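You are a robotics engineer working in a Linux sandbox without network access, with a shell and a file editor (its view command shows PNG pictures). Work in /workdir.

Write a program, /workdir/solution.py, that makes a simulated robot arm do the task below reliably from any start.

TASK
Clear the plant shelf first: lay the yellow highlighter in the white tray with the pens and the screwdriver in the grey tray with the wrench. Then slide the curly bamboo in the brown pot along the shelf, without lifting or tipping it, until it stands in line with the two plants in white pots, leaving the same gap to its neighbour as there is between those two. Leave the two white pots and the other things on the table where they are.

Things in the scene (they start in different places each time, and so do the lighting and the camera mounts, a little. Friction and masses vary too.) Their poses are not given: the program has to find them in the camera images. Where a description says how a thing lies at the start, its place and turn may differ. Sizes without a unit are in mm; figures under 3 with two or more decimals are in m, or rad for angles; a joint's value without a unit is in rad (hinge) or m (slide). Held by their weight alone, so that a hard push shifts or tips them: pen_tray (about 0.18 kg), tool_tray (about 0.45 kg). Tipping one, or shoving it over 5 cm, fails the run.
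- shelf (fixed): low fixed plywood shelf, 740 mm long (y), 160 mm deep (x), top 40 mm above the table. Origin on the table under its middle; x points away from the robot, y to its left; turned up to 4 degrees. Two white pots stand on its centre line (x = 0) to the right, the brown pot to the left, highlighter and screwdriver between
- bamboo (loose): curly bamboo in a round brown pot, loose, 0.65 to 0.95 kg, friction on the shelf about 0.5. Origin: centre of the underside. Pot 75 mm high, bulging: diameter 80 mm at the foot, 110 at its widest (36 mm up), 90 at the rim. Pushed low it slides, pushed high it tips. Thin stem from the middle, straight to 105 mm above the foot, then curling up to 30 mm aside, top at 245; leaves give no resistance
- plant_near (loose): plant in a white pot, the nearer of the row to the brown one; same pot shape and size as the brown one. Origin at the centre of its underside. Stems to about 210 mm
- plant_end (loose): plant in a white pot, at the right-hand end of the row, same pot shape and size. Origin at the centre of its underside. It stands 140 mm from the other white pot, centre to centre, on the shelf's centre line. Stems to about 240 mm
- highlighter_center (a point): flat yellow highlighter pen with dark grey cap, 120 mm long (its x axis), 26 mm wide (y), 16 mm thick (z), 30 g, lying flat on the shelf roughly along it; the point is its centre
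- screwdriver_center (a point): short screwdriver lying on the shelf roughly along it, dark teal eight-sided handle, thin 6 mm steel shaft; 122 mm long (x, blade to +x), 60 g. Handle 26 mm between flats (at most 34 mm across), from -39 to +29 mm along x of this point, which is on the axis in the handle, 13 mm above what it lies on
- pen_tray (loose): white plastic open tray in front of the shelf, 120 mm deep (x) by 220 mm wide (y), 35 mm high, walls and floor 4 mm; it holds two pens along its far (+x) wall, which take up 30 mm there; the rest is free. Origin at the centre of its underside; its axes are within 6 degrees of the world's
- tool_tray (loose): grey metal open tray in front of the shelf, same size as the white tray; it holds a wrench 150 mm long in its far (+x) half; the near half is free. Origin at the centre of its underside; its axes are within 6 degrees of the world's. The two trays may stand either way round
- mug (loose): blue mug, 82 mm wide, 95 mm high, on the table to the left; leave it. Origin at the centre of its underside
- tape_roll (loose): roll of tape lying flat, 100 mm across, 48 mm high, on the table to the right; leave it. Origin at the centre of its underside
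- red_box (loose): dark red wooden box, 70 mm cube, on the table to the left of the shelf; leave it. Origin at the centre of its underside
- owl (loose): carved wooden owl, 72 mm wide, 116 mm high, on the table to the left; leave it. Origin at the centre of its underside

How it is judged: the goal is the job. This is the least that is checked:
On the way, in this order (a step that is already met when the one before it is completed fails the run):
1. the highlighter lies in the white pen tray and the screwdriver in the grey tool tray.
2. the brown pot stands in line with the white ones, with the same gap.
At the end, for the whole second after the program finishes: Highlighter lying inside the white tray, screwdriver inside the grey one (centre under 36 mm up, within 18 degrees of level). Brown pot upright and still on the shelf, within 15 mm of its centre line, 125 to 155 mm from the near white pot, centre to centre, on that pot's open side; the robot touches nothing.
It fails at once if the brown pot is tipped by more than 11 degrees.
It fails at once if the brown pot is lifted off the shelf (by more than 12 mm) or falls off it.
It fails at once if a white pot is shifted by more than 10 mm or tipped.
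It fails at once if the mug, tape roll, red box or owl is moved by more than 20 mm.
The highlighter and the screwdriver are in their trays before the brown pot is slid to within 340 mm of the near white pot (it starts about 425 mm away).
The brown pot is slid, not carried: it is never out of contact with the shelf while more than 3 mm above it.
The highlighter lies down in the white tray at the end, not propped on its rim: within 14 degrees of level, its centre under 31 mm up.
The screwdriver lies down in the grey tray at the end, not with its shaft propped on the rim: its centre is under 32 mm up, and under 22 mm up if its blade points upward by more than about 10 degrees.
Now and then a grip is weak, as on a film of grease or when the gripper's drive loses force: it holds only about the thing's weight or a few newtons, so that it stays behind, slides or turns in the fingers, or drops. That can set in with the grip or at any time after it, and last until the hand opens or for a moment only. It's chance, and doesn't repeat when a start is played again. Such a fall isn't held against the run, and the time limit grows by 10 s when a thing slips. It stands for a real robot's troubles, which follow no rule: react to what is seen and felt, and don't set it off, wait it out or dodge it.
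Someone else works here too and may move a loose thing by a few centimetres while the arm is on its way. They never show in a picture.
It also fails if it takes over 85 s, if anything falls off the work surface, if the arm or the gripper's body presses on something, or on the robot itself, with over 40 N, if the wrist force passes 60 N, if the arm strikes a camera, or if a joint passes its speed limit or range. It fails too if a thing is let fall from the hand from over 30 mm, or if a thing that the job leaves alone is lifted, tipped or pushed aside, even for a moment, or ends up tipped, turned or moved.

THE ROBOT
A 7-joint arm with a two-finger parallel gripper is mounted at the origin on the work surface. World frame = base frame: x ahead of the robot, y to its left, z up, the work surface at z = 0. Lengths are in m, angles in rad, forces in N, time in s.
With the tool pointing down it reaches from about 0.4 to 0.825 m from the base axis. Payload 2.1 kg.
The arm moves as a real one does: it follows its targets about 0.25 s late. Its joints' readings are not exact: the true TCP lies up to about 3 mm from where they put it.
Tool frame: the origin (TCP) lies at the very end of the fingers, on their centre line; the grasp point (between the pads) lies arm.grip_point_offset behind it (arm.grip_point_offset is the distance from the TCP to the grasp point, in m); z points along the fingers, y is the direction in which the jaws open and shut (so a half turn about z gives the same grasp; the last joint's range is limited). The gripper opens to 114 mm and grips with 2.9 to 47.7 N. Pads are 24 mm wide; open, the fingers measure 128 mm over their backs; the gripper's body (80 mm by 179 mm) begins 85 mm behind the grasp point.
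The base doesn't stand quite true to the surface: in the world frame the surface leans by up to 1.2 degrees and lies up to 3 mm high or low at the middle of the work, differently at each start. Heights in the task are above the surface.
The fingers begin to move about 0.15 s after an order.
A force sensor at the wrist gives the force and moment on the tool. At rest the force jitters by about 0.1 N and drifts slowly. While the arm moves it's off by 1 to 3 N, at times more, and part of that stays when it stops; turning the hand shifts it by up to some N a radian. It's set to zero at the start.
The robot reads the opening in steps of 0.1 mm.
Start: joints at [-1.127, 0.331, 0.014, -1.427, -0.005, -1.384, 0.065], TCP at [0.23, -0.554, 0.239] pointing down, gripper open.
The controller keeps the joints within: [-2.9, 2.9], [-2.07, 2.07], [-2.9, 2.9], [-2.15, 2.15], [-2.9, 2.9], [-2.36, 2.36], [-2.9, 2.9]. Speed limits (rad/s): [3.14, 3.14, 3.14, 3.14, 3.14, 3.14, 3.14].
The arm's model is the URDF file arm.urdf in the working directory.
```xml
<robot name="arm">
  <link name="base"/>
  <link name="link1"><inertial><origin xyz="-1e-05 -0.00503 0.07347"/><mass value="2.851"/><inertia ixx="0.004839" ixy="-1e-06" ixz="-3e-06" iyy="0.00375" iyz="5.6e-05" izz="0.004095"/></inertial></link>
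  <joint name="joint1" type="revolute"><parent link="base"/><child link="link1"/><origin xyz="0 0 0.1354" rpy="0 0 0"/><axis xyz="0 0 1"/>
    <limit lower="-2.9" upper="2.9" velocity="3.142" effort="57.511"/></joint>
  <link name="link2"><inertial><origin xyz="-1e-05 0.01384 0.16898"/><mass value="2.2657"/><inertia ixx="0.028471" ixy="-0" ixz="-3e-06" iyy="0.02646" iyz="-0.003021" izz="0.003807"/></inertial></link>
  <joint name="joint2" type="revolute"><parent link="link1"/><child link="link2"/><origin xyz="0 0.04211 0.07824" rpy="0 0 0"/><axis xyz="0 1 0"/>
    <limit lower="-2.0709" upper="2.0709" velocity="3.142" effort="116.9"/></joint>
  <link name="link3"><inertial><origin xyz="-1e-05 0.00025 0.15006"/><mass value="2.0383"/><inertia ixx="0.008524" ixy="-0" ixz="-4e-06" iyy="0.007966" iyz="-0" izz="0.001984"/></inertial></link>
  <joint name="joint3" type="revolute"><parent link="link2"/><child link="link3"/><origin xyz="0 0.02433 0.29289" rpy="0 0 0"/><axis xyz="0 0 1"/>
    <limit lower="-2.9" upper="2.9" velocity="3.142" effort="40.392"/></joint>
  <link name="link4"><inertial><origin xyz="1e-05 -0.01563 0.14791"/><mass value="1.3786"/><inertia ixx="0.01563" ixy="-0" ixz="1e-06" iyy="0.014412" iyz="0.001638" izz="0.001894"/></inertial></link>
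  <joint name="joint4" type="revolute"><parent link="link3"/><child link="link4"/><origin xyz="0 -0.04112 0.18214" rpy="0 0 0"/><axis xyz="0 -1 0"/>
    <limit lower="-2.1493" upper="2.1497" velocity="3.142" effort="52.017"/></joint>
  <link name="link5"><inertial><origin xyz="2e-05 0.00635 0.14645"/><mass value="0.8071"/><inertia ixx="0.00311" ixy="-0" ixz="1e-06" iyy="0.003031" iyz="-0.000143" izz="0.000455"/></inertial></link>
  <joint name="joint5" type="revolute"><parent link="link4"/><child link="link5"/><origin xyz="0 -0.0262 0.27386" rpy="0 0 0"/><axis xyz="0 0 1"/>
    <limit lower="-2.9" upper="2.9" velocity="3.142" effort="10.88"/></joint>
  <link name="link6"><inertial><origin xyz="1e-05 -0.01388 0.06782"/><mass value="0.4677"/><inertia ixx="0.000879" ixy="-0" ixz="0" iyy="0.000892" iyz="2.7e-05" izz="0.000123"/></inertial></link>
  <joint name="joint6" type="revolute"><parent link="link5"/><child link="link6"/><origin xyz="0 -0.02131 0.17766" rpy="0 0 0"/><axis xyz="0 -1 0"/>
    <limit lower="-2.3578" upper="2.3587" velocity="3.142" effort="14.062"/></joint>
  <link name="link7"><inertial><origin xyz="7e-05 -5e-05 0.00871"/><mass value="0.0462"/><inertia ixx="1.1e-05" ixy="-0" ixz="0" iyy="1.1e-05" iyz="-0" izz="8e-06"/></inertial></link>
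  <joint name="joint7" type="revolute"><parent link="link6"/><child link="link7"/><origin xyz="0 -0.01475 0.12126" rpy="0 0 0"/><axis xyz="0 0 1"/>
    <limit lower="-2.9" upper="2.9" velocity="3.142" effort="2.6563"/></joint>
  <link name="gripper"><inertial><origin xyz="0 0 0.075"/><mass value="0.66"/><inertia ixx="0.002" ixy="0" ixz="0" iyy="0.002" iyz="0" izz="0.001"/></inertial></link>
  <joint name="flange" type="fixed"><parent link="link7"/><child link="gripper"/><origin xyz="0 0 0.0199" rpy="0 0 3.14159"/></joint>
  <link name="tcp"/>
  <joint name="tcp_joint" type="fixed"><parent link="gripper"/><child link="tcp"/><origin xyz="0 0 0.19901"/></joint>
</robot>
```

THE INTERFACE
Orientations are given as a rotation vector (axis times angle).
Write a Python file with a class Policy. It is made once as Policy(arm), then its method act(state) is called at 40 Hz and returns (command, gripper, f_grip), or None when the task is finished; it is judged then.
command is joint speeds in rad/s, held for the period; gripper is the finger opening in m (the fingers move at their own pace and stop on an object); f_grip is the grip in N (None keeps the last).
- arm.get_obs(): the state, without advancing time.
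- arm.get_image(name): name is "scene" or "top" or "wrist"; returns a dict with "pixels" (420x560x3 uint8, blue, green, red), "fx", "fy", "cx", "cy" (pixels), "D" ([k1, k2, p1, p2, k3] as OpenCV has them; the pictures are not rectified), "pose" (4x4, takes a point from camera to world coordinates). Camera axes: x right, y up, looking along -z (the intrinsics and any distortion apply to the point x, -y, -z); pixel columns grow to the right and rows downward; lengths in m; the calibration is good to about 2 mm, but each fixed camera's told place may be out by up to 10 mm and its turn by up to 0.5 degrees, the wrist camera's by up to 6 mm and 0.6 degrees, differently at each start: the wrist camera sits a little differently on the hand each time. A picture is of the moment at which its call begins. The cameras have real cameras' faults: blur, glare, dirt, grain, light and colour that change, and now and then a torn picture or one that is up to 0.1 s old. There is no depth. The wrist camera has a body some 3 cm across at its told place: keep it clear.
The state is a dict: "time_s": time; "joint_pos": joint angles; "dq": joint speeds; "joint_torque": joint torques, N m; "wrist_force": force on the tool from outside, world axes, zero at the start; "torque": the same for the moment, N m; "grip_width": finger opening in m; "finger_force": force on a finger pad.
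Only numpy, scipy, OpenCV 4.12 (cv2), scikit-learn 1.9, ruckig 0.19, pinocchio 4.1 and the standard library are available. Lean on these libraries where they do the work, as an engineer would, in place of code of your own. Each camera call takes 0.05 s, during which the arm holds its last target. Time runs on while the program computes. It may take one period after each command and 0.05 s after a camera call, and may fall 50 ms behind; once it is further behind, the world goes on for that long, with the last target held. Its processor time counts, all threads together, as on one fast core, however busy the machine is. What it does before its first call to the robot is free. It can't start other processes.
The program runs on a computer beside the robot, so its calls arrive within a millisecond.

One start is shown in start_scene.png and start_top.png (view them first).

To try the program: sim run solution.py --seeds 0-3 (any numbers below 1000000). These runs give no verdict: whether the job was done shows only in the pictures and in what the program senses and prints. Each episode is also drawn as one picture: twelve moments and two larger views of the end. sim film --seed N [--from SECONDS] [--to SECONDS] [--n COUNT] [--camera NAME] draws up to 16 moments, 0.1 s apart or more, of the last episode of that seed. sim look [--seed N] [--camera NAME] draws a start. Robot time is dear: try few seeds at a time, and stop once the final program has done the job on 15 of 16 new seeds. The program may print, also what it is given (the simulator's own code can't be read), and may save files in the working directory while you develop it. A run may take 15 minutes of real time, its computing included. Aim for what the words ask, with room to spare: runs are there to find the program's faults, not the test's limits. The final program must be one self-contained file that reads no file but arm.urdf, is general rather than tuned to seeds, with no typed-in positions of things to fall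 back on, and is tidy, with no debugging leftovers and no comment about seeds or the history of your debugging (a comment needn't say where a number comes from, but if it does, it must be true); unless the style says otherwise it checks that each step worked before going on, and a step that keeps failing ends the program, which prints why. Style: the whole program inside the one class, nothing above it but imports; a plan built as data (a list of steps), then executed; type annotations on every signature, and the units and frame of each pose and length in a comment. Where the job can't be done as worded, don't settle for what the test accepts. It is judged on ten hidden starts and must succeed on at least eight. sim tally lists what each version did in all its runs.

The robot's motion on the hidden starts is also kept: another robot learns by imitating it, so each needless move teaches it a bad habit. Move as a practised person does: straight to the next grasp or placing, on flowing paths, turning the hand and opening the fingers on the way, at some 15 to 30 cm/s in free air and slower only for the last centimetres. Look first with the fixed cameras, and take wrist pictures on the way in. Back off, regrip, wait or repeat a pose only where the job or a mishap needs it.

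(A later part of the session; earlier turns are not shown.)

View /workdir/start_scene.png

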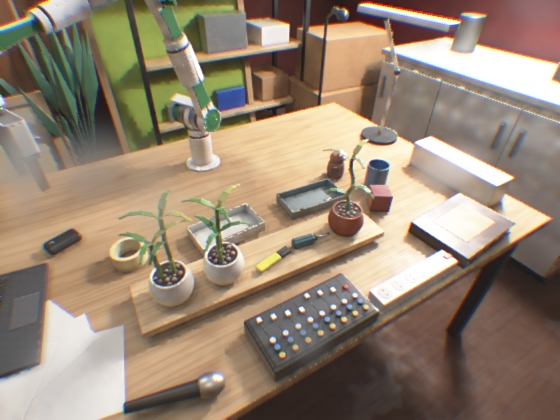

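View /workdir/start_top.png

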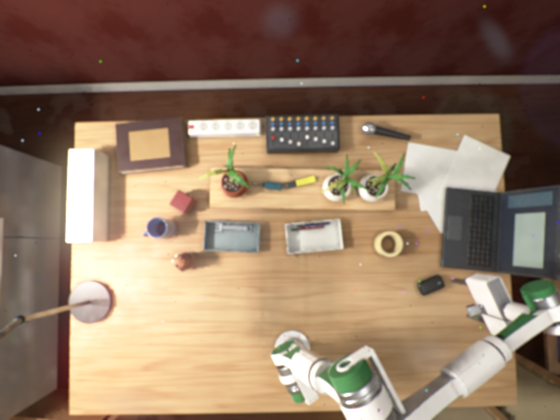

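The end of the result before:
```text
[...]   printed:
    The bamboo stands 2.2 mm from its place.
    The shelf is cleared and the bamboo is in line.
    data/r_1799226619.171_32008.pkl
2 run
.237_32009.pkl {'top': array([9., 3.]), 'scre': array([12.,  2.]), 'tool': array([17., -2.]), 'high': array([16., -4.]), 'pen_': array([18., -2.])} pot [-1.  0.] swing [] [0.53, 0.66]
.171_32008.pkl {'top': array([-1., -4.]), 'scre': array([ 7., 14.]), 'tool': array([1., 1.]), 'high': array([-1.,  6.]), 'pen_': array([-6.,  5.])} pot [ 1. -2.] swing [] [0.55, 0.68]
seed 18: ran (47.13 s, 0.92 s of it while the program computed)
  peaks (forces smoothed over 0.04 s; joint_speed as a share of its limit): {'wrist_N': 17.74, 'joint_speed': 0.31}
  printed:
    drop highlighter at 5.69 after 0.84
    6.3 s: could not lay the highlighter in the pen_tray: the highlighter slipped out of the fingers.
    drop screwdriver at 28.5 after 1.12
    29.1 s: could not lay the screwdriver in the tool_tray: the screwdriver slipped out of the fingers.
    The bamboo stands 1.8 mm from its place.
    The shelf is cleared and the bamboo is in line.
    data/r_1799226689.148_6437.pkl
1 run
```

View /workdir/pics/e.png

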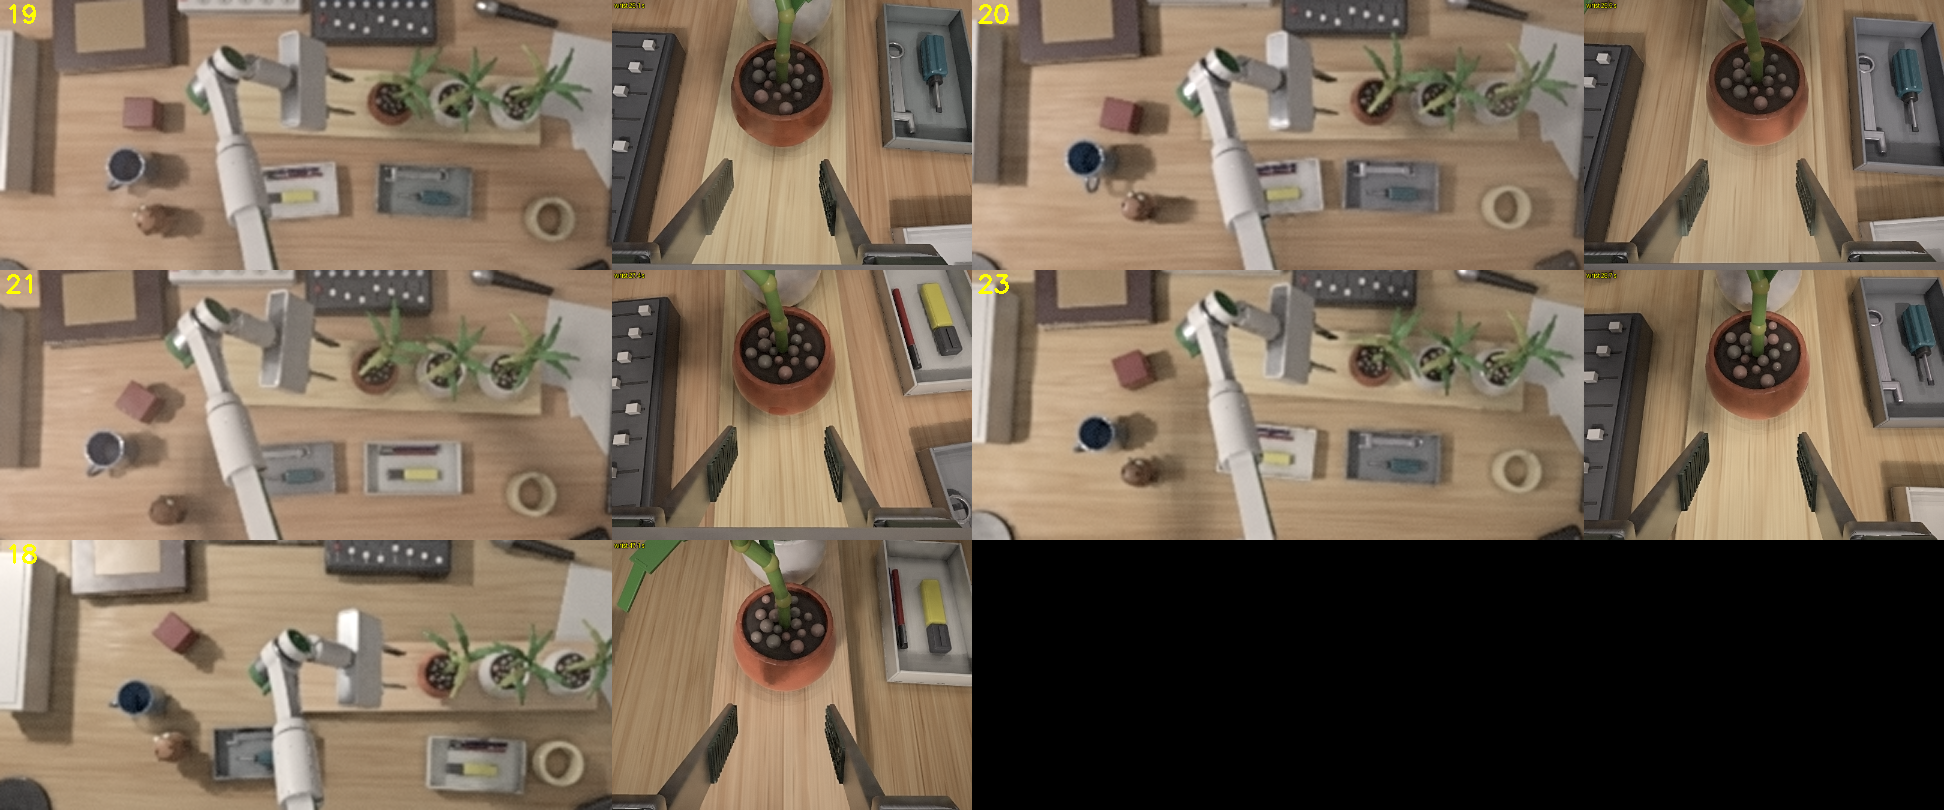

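```bash
cd /workdir; python - <<'E'
from ed import edit
edit([('''        deadline = self.state["time_s"] + 2.0
        while np.hypot(*(finish() - self.actual())[:2]) > 0.0015 and''','''        deadline = self.state["time_s"] + 1.5
        while np.hypot(*(finish() - self.actual())[:2]) > 0.003 and''')])
E
F=$(grep -o 'data/r_.*' r5.txt | tail -1); python an.py $F p | cut -c1-130 | sed -n 13,32p
cat > swing.txt <<'E'

Dbg = Policy
class Policy(Dbg):
    t0=None
    def grasp(s,item):
        h,o,r=super().grasp(item)
        if item not in s.strayed: h[:2]+=SHIFT[item]*s.heading(s.poses[item][3])
        return h,o,r
    def take_hold(s,*a):
        super().take_hold(*a)
        if a[0] not in s.strayed: s.t0=s.state['time_s']+.5; s.w=s.state['grip_width']; s.k=DUR[int(abs(s.poses['bamboo'][1])*1e4)%2]
    def act(s,st):
        r=super().act(st)
        if r is not None and s.t0 is not None and s.t0<=st['time_s']<s.t0+.3: r=(r[0],.0262 if st['time_s']>s.t0+.3-s.k else 0,2.9)
        return r
E
(cat solution.py dbg.txt; echo "SHIFT=dict(highlighter=-.03,screwdriver=-.024);DUR=(.075,.1)"; cat swing.txt) > devswing.py; sim run devswing.py --seeds 19-20 | tee r4.txt | grep -v drawn; python summ.py r4.txt;  python an.py $(grep -o 'data/r_.*' r4.txt | head -1) w 5 20
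```

View /workdir/pics/w.png

```text
  9.19 pick/approach/move/advance       [ 0.568 -0.036  0.124 -0.101 -0.043] Fmax [-1.4 -1.9 -0.7] w 0.066 ff 0.0 cpu 0.016
 10.42 pick/approach/advance            [ 0.661  0.051  0.092 -0.086 -0.171] Fmax [ 0.4 -1.8 -0.2] w 0.066 ff 0.0 cpu 0.015
 11.27 pick/touch/advance               [ 0.659  0.05   0.047 -0.088 -0.35 ] Fmax [-0.8 -1.5  2.6] w 0.066 ff 1.6 cpu 0.001
 12.24 pick/wait                        [ 0.658  0.05   0.047 -0.09  -0.352] Fmax [-0.9 -1.9  6.5] w 0.0259 ff 25.1 cpu 0.001
 12.77 lay/withdraw/move/advance        [ 0.656  0.046  0.056 -0.088 -0.35 ] Fmax [-0.7 -0.3 -1.6] w 0.026 ff 3.4 cpu 0.006
 13.19 lay/approach/skirt_plants/move/advance [ 0.656  0.045  0.058 -0.088 -0.35 ] Fmax [-0.1 -0.7 -0.7] w 0.026 ff 3.4 cpu 0.0
 13.22 lay/approach/move/advance        [ 0.658  0.037  0.084 -0.09  -0.35 ] Fmax [ 0.4 -1.3  1.4] w 0.0045 ff 0.0 cpu 0.001
 13.39 pick/search/look_from/move/advance [ 0.634  0.049  0.127 -0.09  -0.35 ] Fmax [ 0.4 -2.5  0.5] w 0.0992 ff 0.0 cpu 0.001
 14.34 pick/search/look_from/arrive/wait [ 0.652  0.045  0.126 -0.09  -0.35 ] Fmax [ 0.2 -1.3 -0.9] w 0.1099 ff 0.0 cpu 0.001
 14.59 pick/approach/advance            [ 0.657  0.036  0.096 -0.092 -0.249] Fmax [ 0.3 -2.1 -0.2] w 0.0681 ff 0.0 cpu 0.125
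 15.35 pick/touch/advance               [ 0.656  0.037  0.044 -0.086 -0.051] Fmax [-0.7 -1.   3.5] w 0.066 ff 2.5 cpu 0.001
 16.40 pick/wait                        [ 0.654  0.038  0.044 -0.083 -0.051] Fmax [-0.9 -1.2  7.3] w 0.0259 ff 25.0 cpu 0.001
 16.93 lay/withdraw/move/advance        [ 0.654  0.038  0.053 -0.083 -0.051] Fmax [-0.5 -0.8 -1.2] w 0.0259 ff 24.9 cpu 0.005
 17.35 lay/approach/skirt_plants/move/advance [ 0.65   0.036  0.109 -0.083 -0.051] Fmax [ 1.1 -1.9  0.3] w 0.0259 ff 24.9 cpu 0.00
 17.73 lay/approach/move/advance        [ 0.509  0.079  0.116 -0.091 -0.049] Fmax [ 0.4 -2.6 -0.3] w 0.026 ff 7.9 cpu 0.02
 18.48 lay/approach/advance             [ 0.425  0.146  0.059 -0.121 -0.052] Fmax [-0.6 -2.2 -0.1] w 0.026 ff 7.9 cpu 0.022
 19.12 lay/touch/advance                [ 0.422  0.147  0.005 -0.084 -0.05 ] Fmax [-0.8 -1.   2.9] w 0.026 ff 9.6 cpu 0.02
 20.27 lay/wait                         [ 0.422  0.147  0.005 -0.084 -0.051] Fmax [-0.9 -1.2 13.8] w 0.0289 ff 4.4 cpu 0.001
 20.50 lay/withdraw/move/advance        [ 0.42   0.145  0.039 -0.084 -0.049] Fmax [-4.4 -1.2  9.9] w 0.04 ff 0.0 cpu 0.001
 21.07 slide/skirt_plants/move/advance  [ 0.493  0.196  0.134 -0.071  0.258] Fmax [ 0.3 -2.8  0.4] w 0.066 ff 0.0 cpu 0.024
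seed 19: ran (24.87 s, 0.29 s of it while the program computed)
  peaks (forces smoothed over 0.04 s; joint_speed as a share of its limit): {'wrist_N': 12.66, 'joint_speed': 0.31}
  printed:
    The bamboo stands 2.0 mm from its place.
    The shelf is cleared and the bamboo is in line.
    data/r_1799226752.331_10371.pkl
seed 20: ran (24.2 s, 0.4 s of it while the program computed)
  peaks (forces smoothed over 0.04 s; joint_speed as a share of its limit): {'wrist_N': 15.33, 'joint_speed': 0.31}
  printed:
    The bamboo stands 4.8 mm from its place.
    The shelf is cleared and the bamboo is in line.
    data/r_1799226752.504_10372.pkl
2 run
.331_10371.pkl {'top': array([9., 3.]), 'scre': array([12.,  3.]), 'tool': array([17., -2.]), 'high': array([16., -4.]), 'pen_': array([18., -1.])} pot [-0.  1.] swing [] [0.5, 0.66]
.504_10372.pkl {'top': array([-1., -4.]), 'scre': array([ 8., 16.]), 'tool': array([1., 0.]), 'high': array([-1.,  6.]), 'pen_': array([-5.,  6.])} pot [ 1. -1.] swing [] [0.54, 0.67]
```

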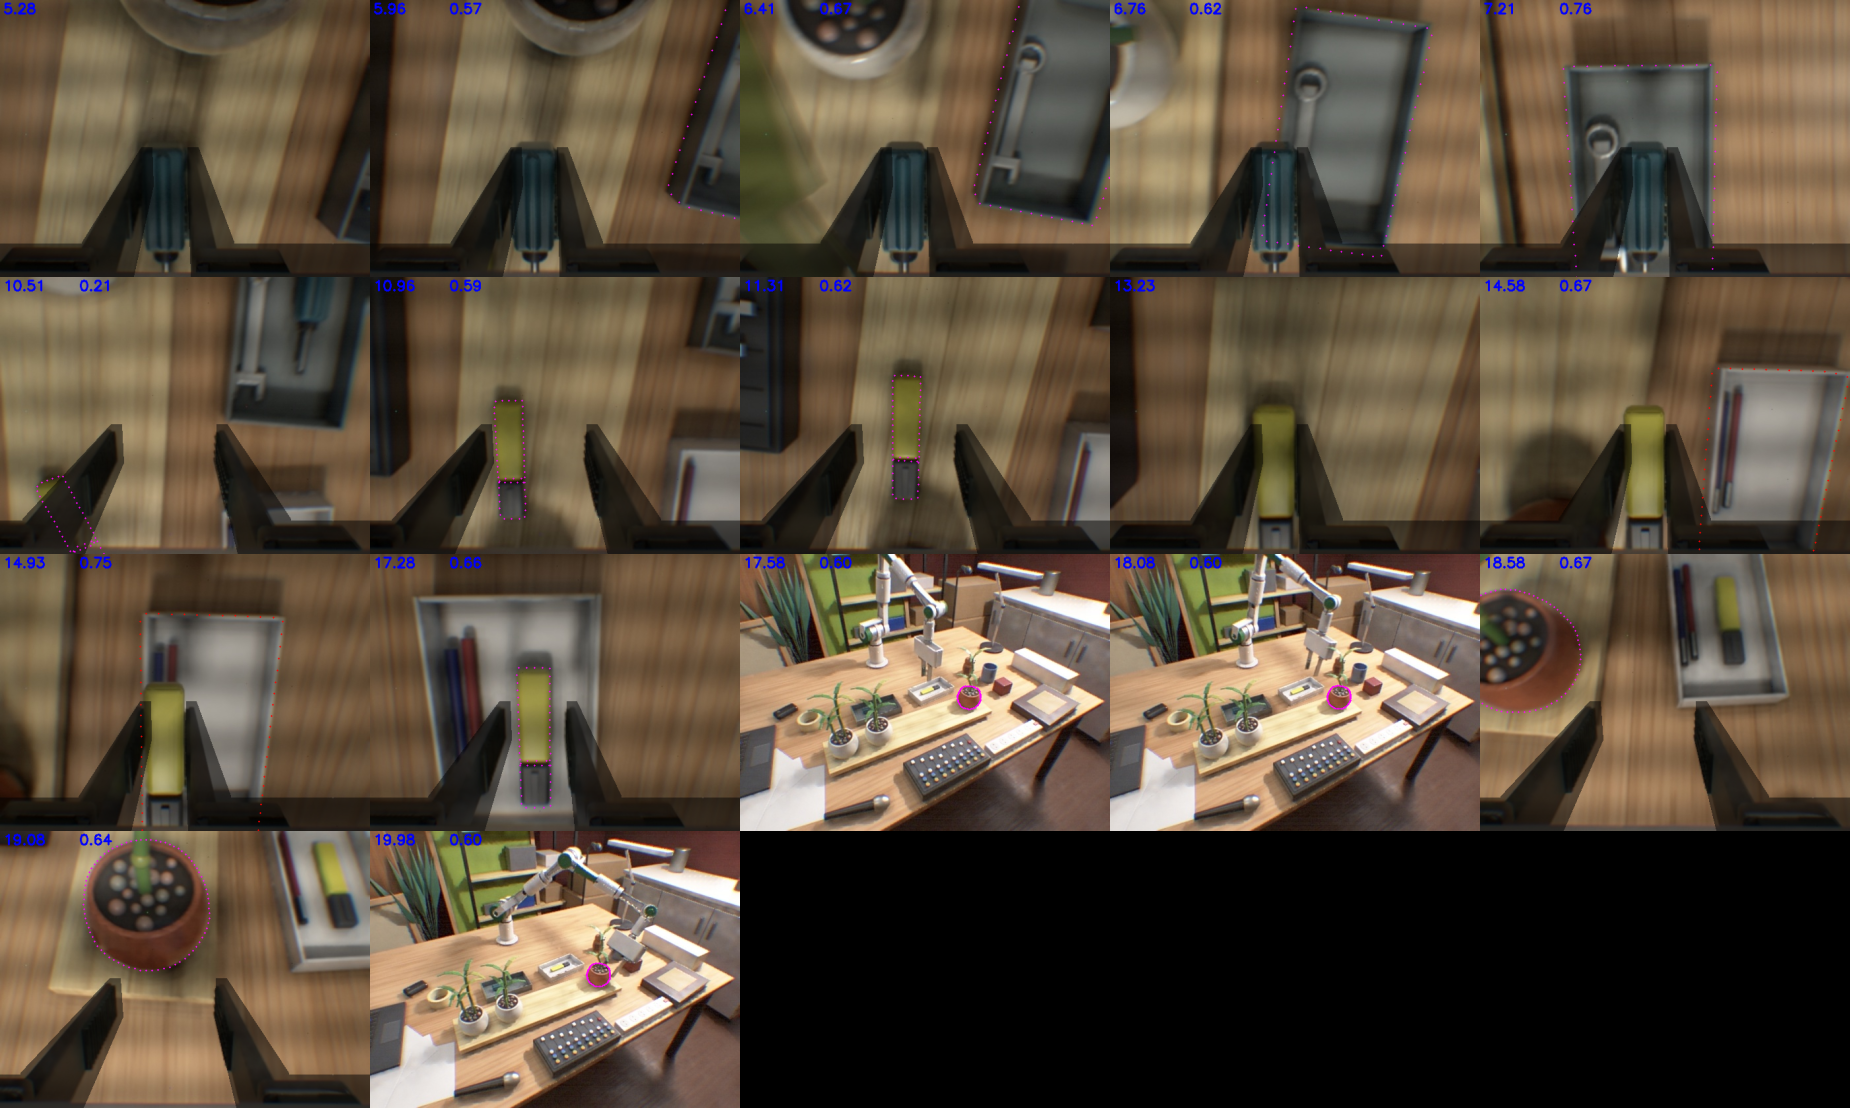

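```bash
cd /workdir; cat > swing.txt <<'E'

Dbg = Policy
class Policy(Dbg):
    def lay(s,item):
        if s.hold and item not in s.strayed:
            s.grip=2.9; g=s.planned(); near=min(s.POTS,key=lambda n:abs(s.poses[n][1]-g[1]))
            g[4]+=(-.75 if near=='bamboo' else .75); g[2]+=.006
            yield from s.move(lambda:g,.1); yield from s.wait(lambda:False,.4); s.grip=25.
            yield from s.withdraw(.15,.005); g=s.planned(); g[4]=s.hold.lean; g[0]-=.13
            yield from s.move(lambda:g,.2)
        yield from super().lay(item)
E
cat solution.py dbg.txt swing.txt > devswing.py; sim run devswing.py --seeds 19,22 | tee r4.txt | grep -v drawn; python summ.py r4.txt;  python an.py $(grep -o 'data/r_.*' r4.txt | head -1) pw 7 31 | cut -c1-130 | grep lay; python ends.py r4.txt
```

View /workdir/pics/w.png

```text
seed 19: ran (37.68 s, 0.38 s of it while the program computed)
  peaks (forces smoothed over 0.04 s; joint_speed as a share of its limit): {'wrist_N': 15.41, 'joint_speed': 0.34}
  printed:
    11.1 s: could not lay the screwdriver in the tool_tray: the screwdriver did not get down into the tool_tray.
    The bamboo stands 2.9 mm from its place.
    The shelf is cleared and the bamboo is in line.
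    data/r_1799226827.942_16969.pkl
seed 22: ran (37.19 s, 0.27 s of it while the program computed)
  peaks (forces smoothed over 0.04 s; joint_speed as a share of its limit): {'wrist_N': 17.11, 'joint_speed': 0.32}
  printed:
    11.0 s: could not lay the screwdriver in the tool_tray: the screwdriver did not get down into the tool_tray.
    The bamboo stands 4.0 mm from its place.
    The shelf is cleared and the bamboo is in line.
    data/r_1799226823.955_16971.pkl
2 run
.942_16969.pkl {'top': array([9., 3.]), 'scre': array([12.,  2.]), 'tool': array([14., -0.]), 'high': array([14., -5.]), 'pen_': array([17., -4.])} pot [-1.  1.] swing [0.6, 0.6, 0.6, 0.6, 0.6, 0.6, 0.6] [0.41, 0.69]
.955_16971.pkl {'top': array([ 3., -5.]), 'scre': array([ 8., -7.]), 'tool': array([ 13., -10.]), 'high': array([ 2., 15.])} pot [-16.  11.] swing [0.6, 0.6, 0.6, 0.6, 0.6, 0.6, 0.6] [0.45, 0.61]
  5.36 lay/move/advance                 [ 0.641 -0.082  0.051  0.183  0.732] Fmax [ 0.3 -0.6 -2. ] w 0.026 ff 2.9 cpu 0.008
  6.71 lay/wait                         [ 0.641 -0.081  0.052  0.179  0.84 ] Fmax [ 0.5 -0.  -1.1] w 0.026 ff 2.9 cpu 0.001
  7.13 lay/withdraw/move/advance        [ 0.627 -0.012  0.111  0.181  0.85 ] Fmax [-0.5 -0.3 -2.7] w 0.0259 ff 25.0 cpu 0.001
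  7.93 lay/move/advance                 [0.512 0.025 0.149 0.18  0.199] Fmax [-1.5 -0.6 -1.6] w 0.0259 ff 25.0 cpu 0.001
  9.28 lay/lay/approach/move/advance    [ 0.458 -0.092  0.112  0.054  0.099] Fmax [-0.3 -0.5 -2.1] w 0.0259 ff 25.0 cpu 0.018
 10.23 lay/lay/approach/advance         [ 0.42  -0.189  0.058 -0.076  0.1  ] Fmax [ 0.8 -0.8 -2. ] w 0.0259 ff 25.0 cpu 0.017
 10.88 lay/lay/touch/advance            [ 0.421 -0.193  0.024 -0.081  0.1  ] Fmax [-0.4  0.8  2.4] w 0.0259 ff 25.0 cpu 0.001
 11.13 lay/move/advance                 [ 0.421 -0.188  0.029 -0.077  0.736] Fmax [-0.2  0.3  7.1] w 0.026 ff 2.9 cpu 0.001
 12.46 lay/wait                         [ 0.422 -0.19   0.032 -0.078  0.848] Fmax [ 0.1  0.3 -2. ] w 0.026 ff 2.9 cpu 0.001
 12.86 lay/withdraw/move/advance        [ 0.426 -0.101  0.112 -0.073  0.853] Fmax [-0.6  0.  -2.9] w 0.0259 ff 25.0 cpu 0.002
 13.76 lay/move/advance                 [ 0.32  -0.062  0.149 -0.081  0.211] Fmax [-0.1 -0.2 -2.4] w 0.0259 ff 25.0 cpu 0.001
 15.11 lay/lay/approach/move/advance    [ 0.352 -0.107  0.121 -0.066  0.1  ] Fmax [ 0.9  1.8 -1.1] w 0.0259 ff 25.0 cpu 0.016
 15.81 lay/lay/approach/advance         [ 0.423 -0.192  0.05  -0.068  0.1  ] Fmax [ 1.4  1.  -1.6] w 0.0259 ff 25.0 cpu 0.016
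 16.76 lay/lay/touch/advance            [ 0.422 -0.192  0.021 -0.08   0.1  ] Fmax [0.2 0.4 3.4] w 0.0259 ff 25.0 cpu 0.001
 17.08 lay/lay/wait                     [ 0.422 -0.192  0.02  -0.083  0.1  ] Fmax [-0.8  1.5  7.9] w 0.0288 ff 0.0 cpu 0.0
 17.31 lay/lay/withdraw/move/advance    [ 0.417 -0.189  0.042 -0.087  0.099] Fmax [ 0.7 -0.4 -2. ] w 0.04 ff 0.0 cpu 0.001
 21.56 lay/move/advance                 [ 0.675  0.054  0.05   0.097 -0.626] Fmax [ 0.3 -0.1 -1.5] w 0.026 ff 2.9 cpu 0.009
 22.91 lay/wait                         [ 0.676  0.055  0.052  0.089 -0.737] Fmax [0.2 0.6 0.8] w 0.026 ff 2.9 cpu 0.001
 23.31 lay/withdraw/move/advance        [ 0.682  0.003  0.109  0.09  -0.751] Fmax [-0.4  0.1 -2. ] w 0.0259 ff 25.0 cpu 0.001
 24.06 lay/move/advance                 [ 0.577 -0.03   0.152  0.082 -0.105] Fmax [ 1.4 -0.2 -1.4] w 0.0259 ff 25.0 cpu 0.001
 25.41 lay/lay/approach/move/advance    [ 0.491  0.062  0.118  0.08  -0.003] Fmax [ 2.  -1.2 -0.8] w 0.0259 ff 25.0 cpu 0.025
 26.31 lay/lay/approach/advance         [ 0.426  0.153  0.088  0.055 -0.002] Fmax [-0.2  1.4 -1.9] w 0.0259 ff 25.0 cpu 0.026
 27.06 lay/lay/move/advance             [0.423 0.142 0.03  0.051 0.   ] Fmax [ 0.  -0.6  1.8] w 0.026 ff 5.0 cpu 0.015
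 28.21 lay/lay/touch/advance            [ 0.424  0.138  0.004  0.053 -0.001] Fmax [-0.4  0.   7.7] w 0.026 ff 9.6 cpu 0.001
 29.11 lay/lay/wait                     [0.422 0.138 0.004 0.057 0.003] Fmax [-0.6 -0.1 16.4] w 0.0289 ff 5.9 cpu 0.001
 29.33 lay/lay/withdraw/move/advance    [0.423 0.138 0.037 0.055 0.   ] Fmax [-5.1 -0.1 11.3] w 0.04 ff 0.0 cpu 0.001
```

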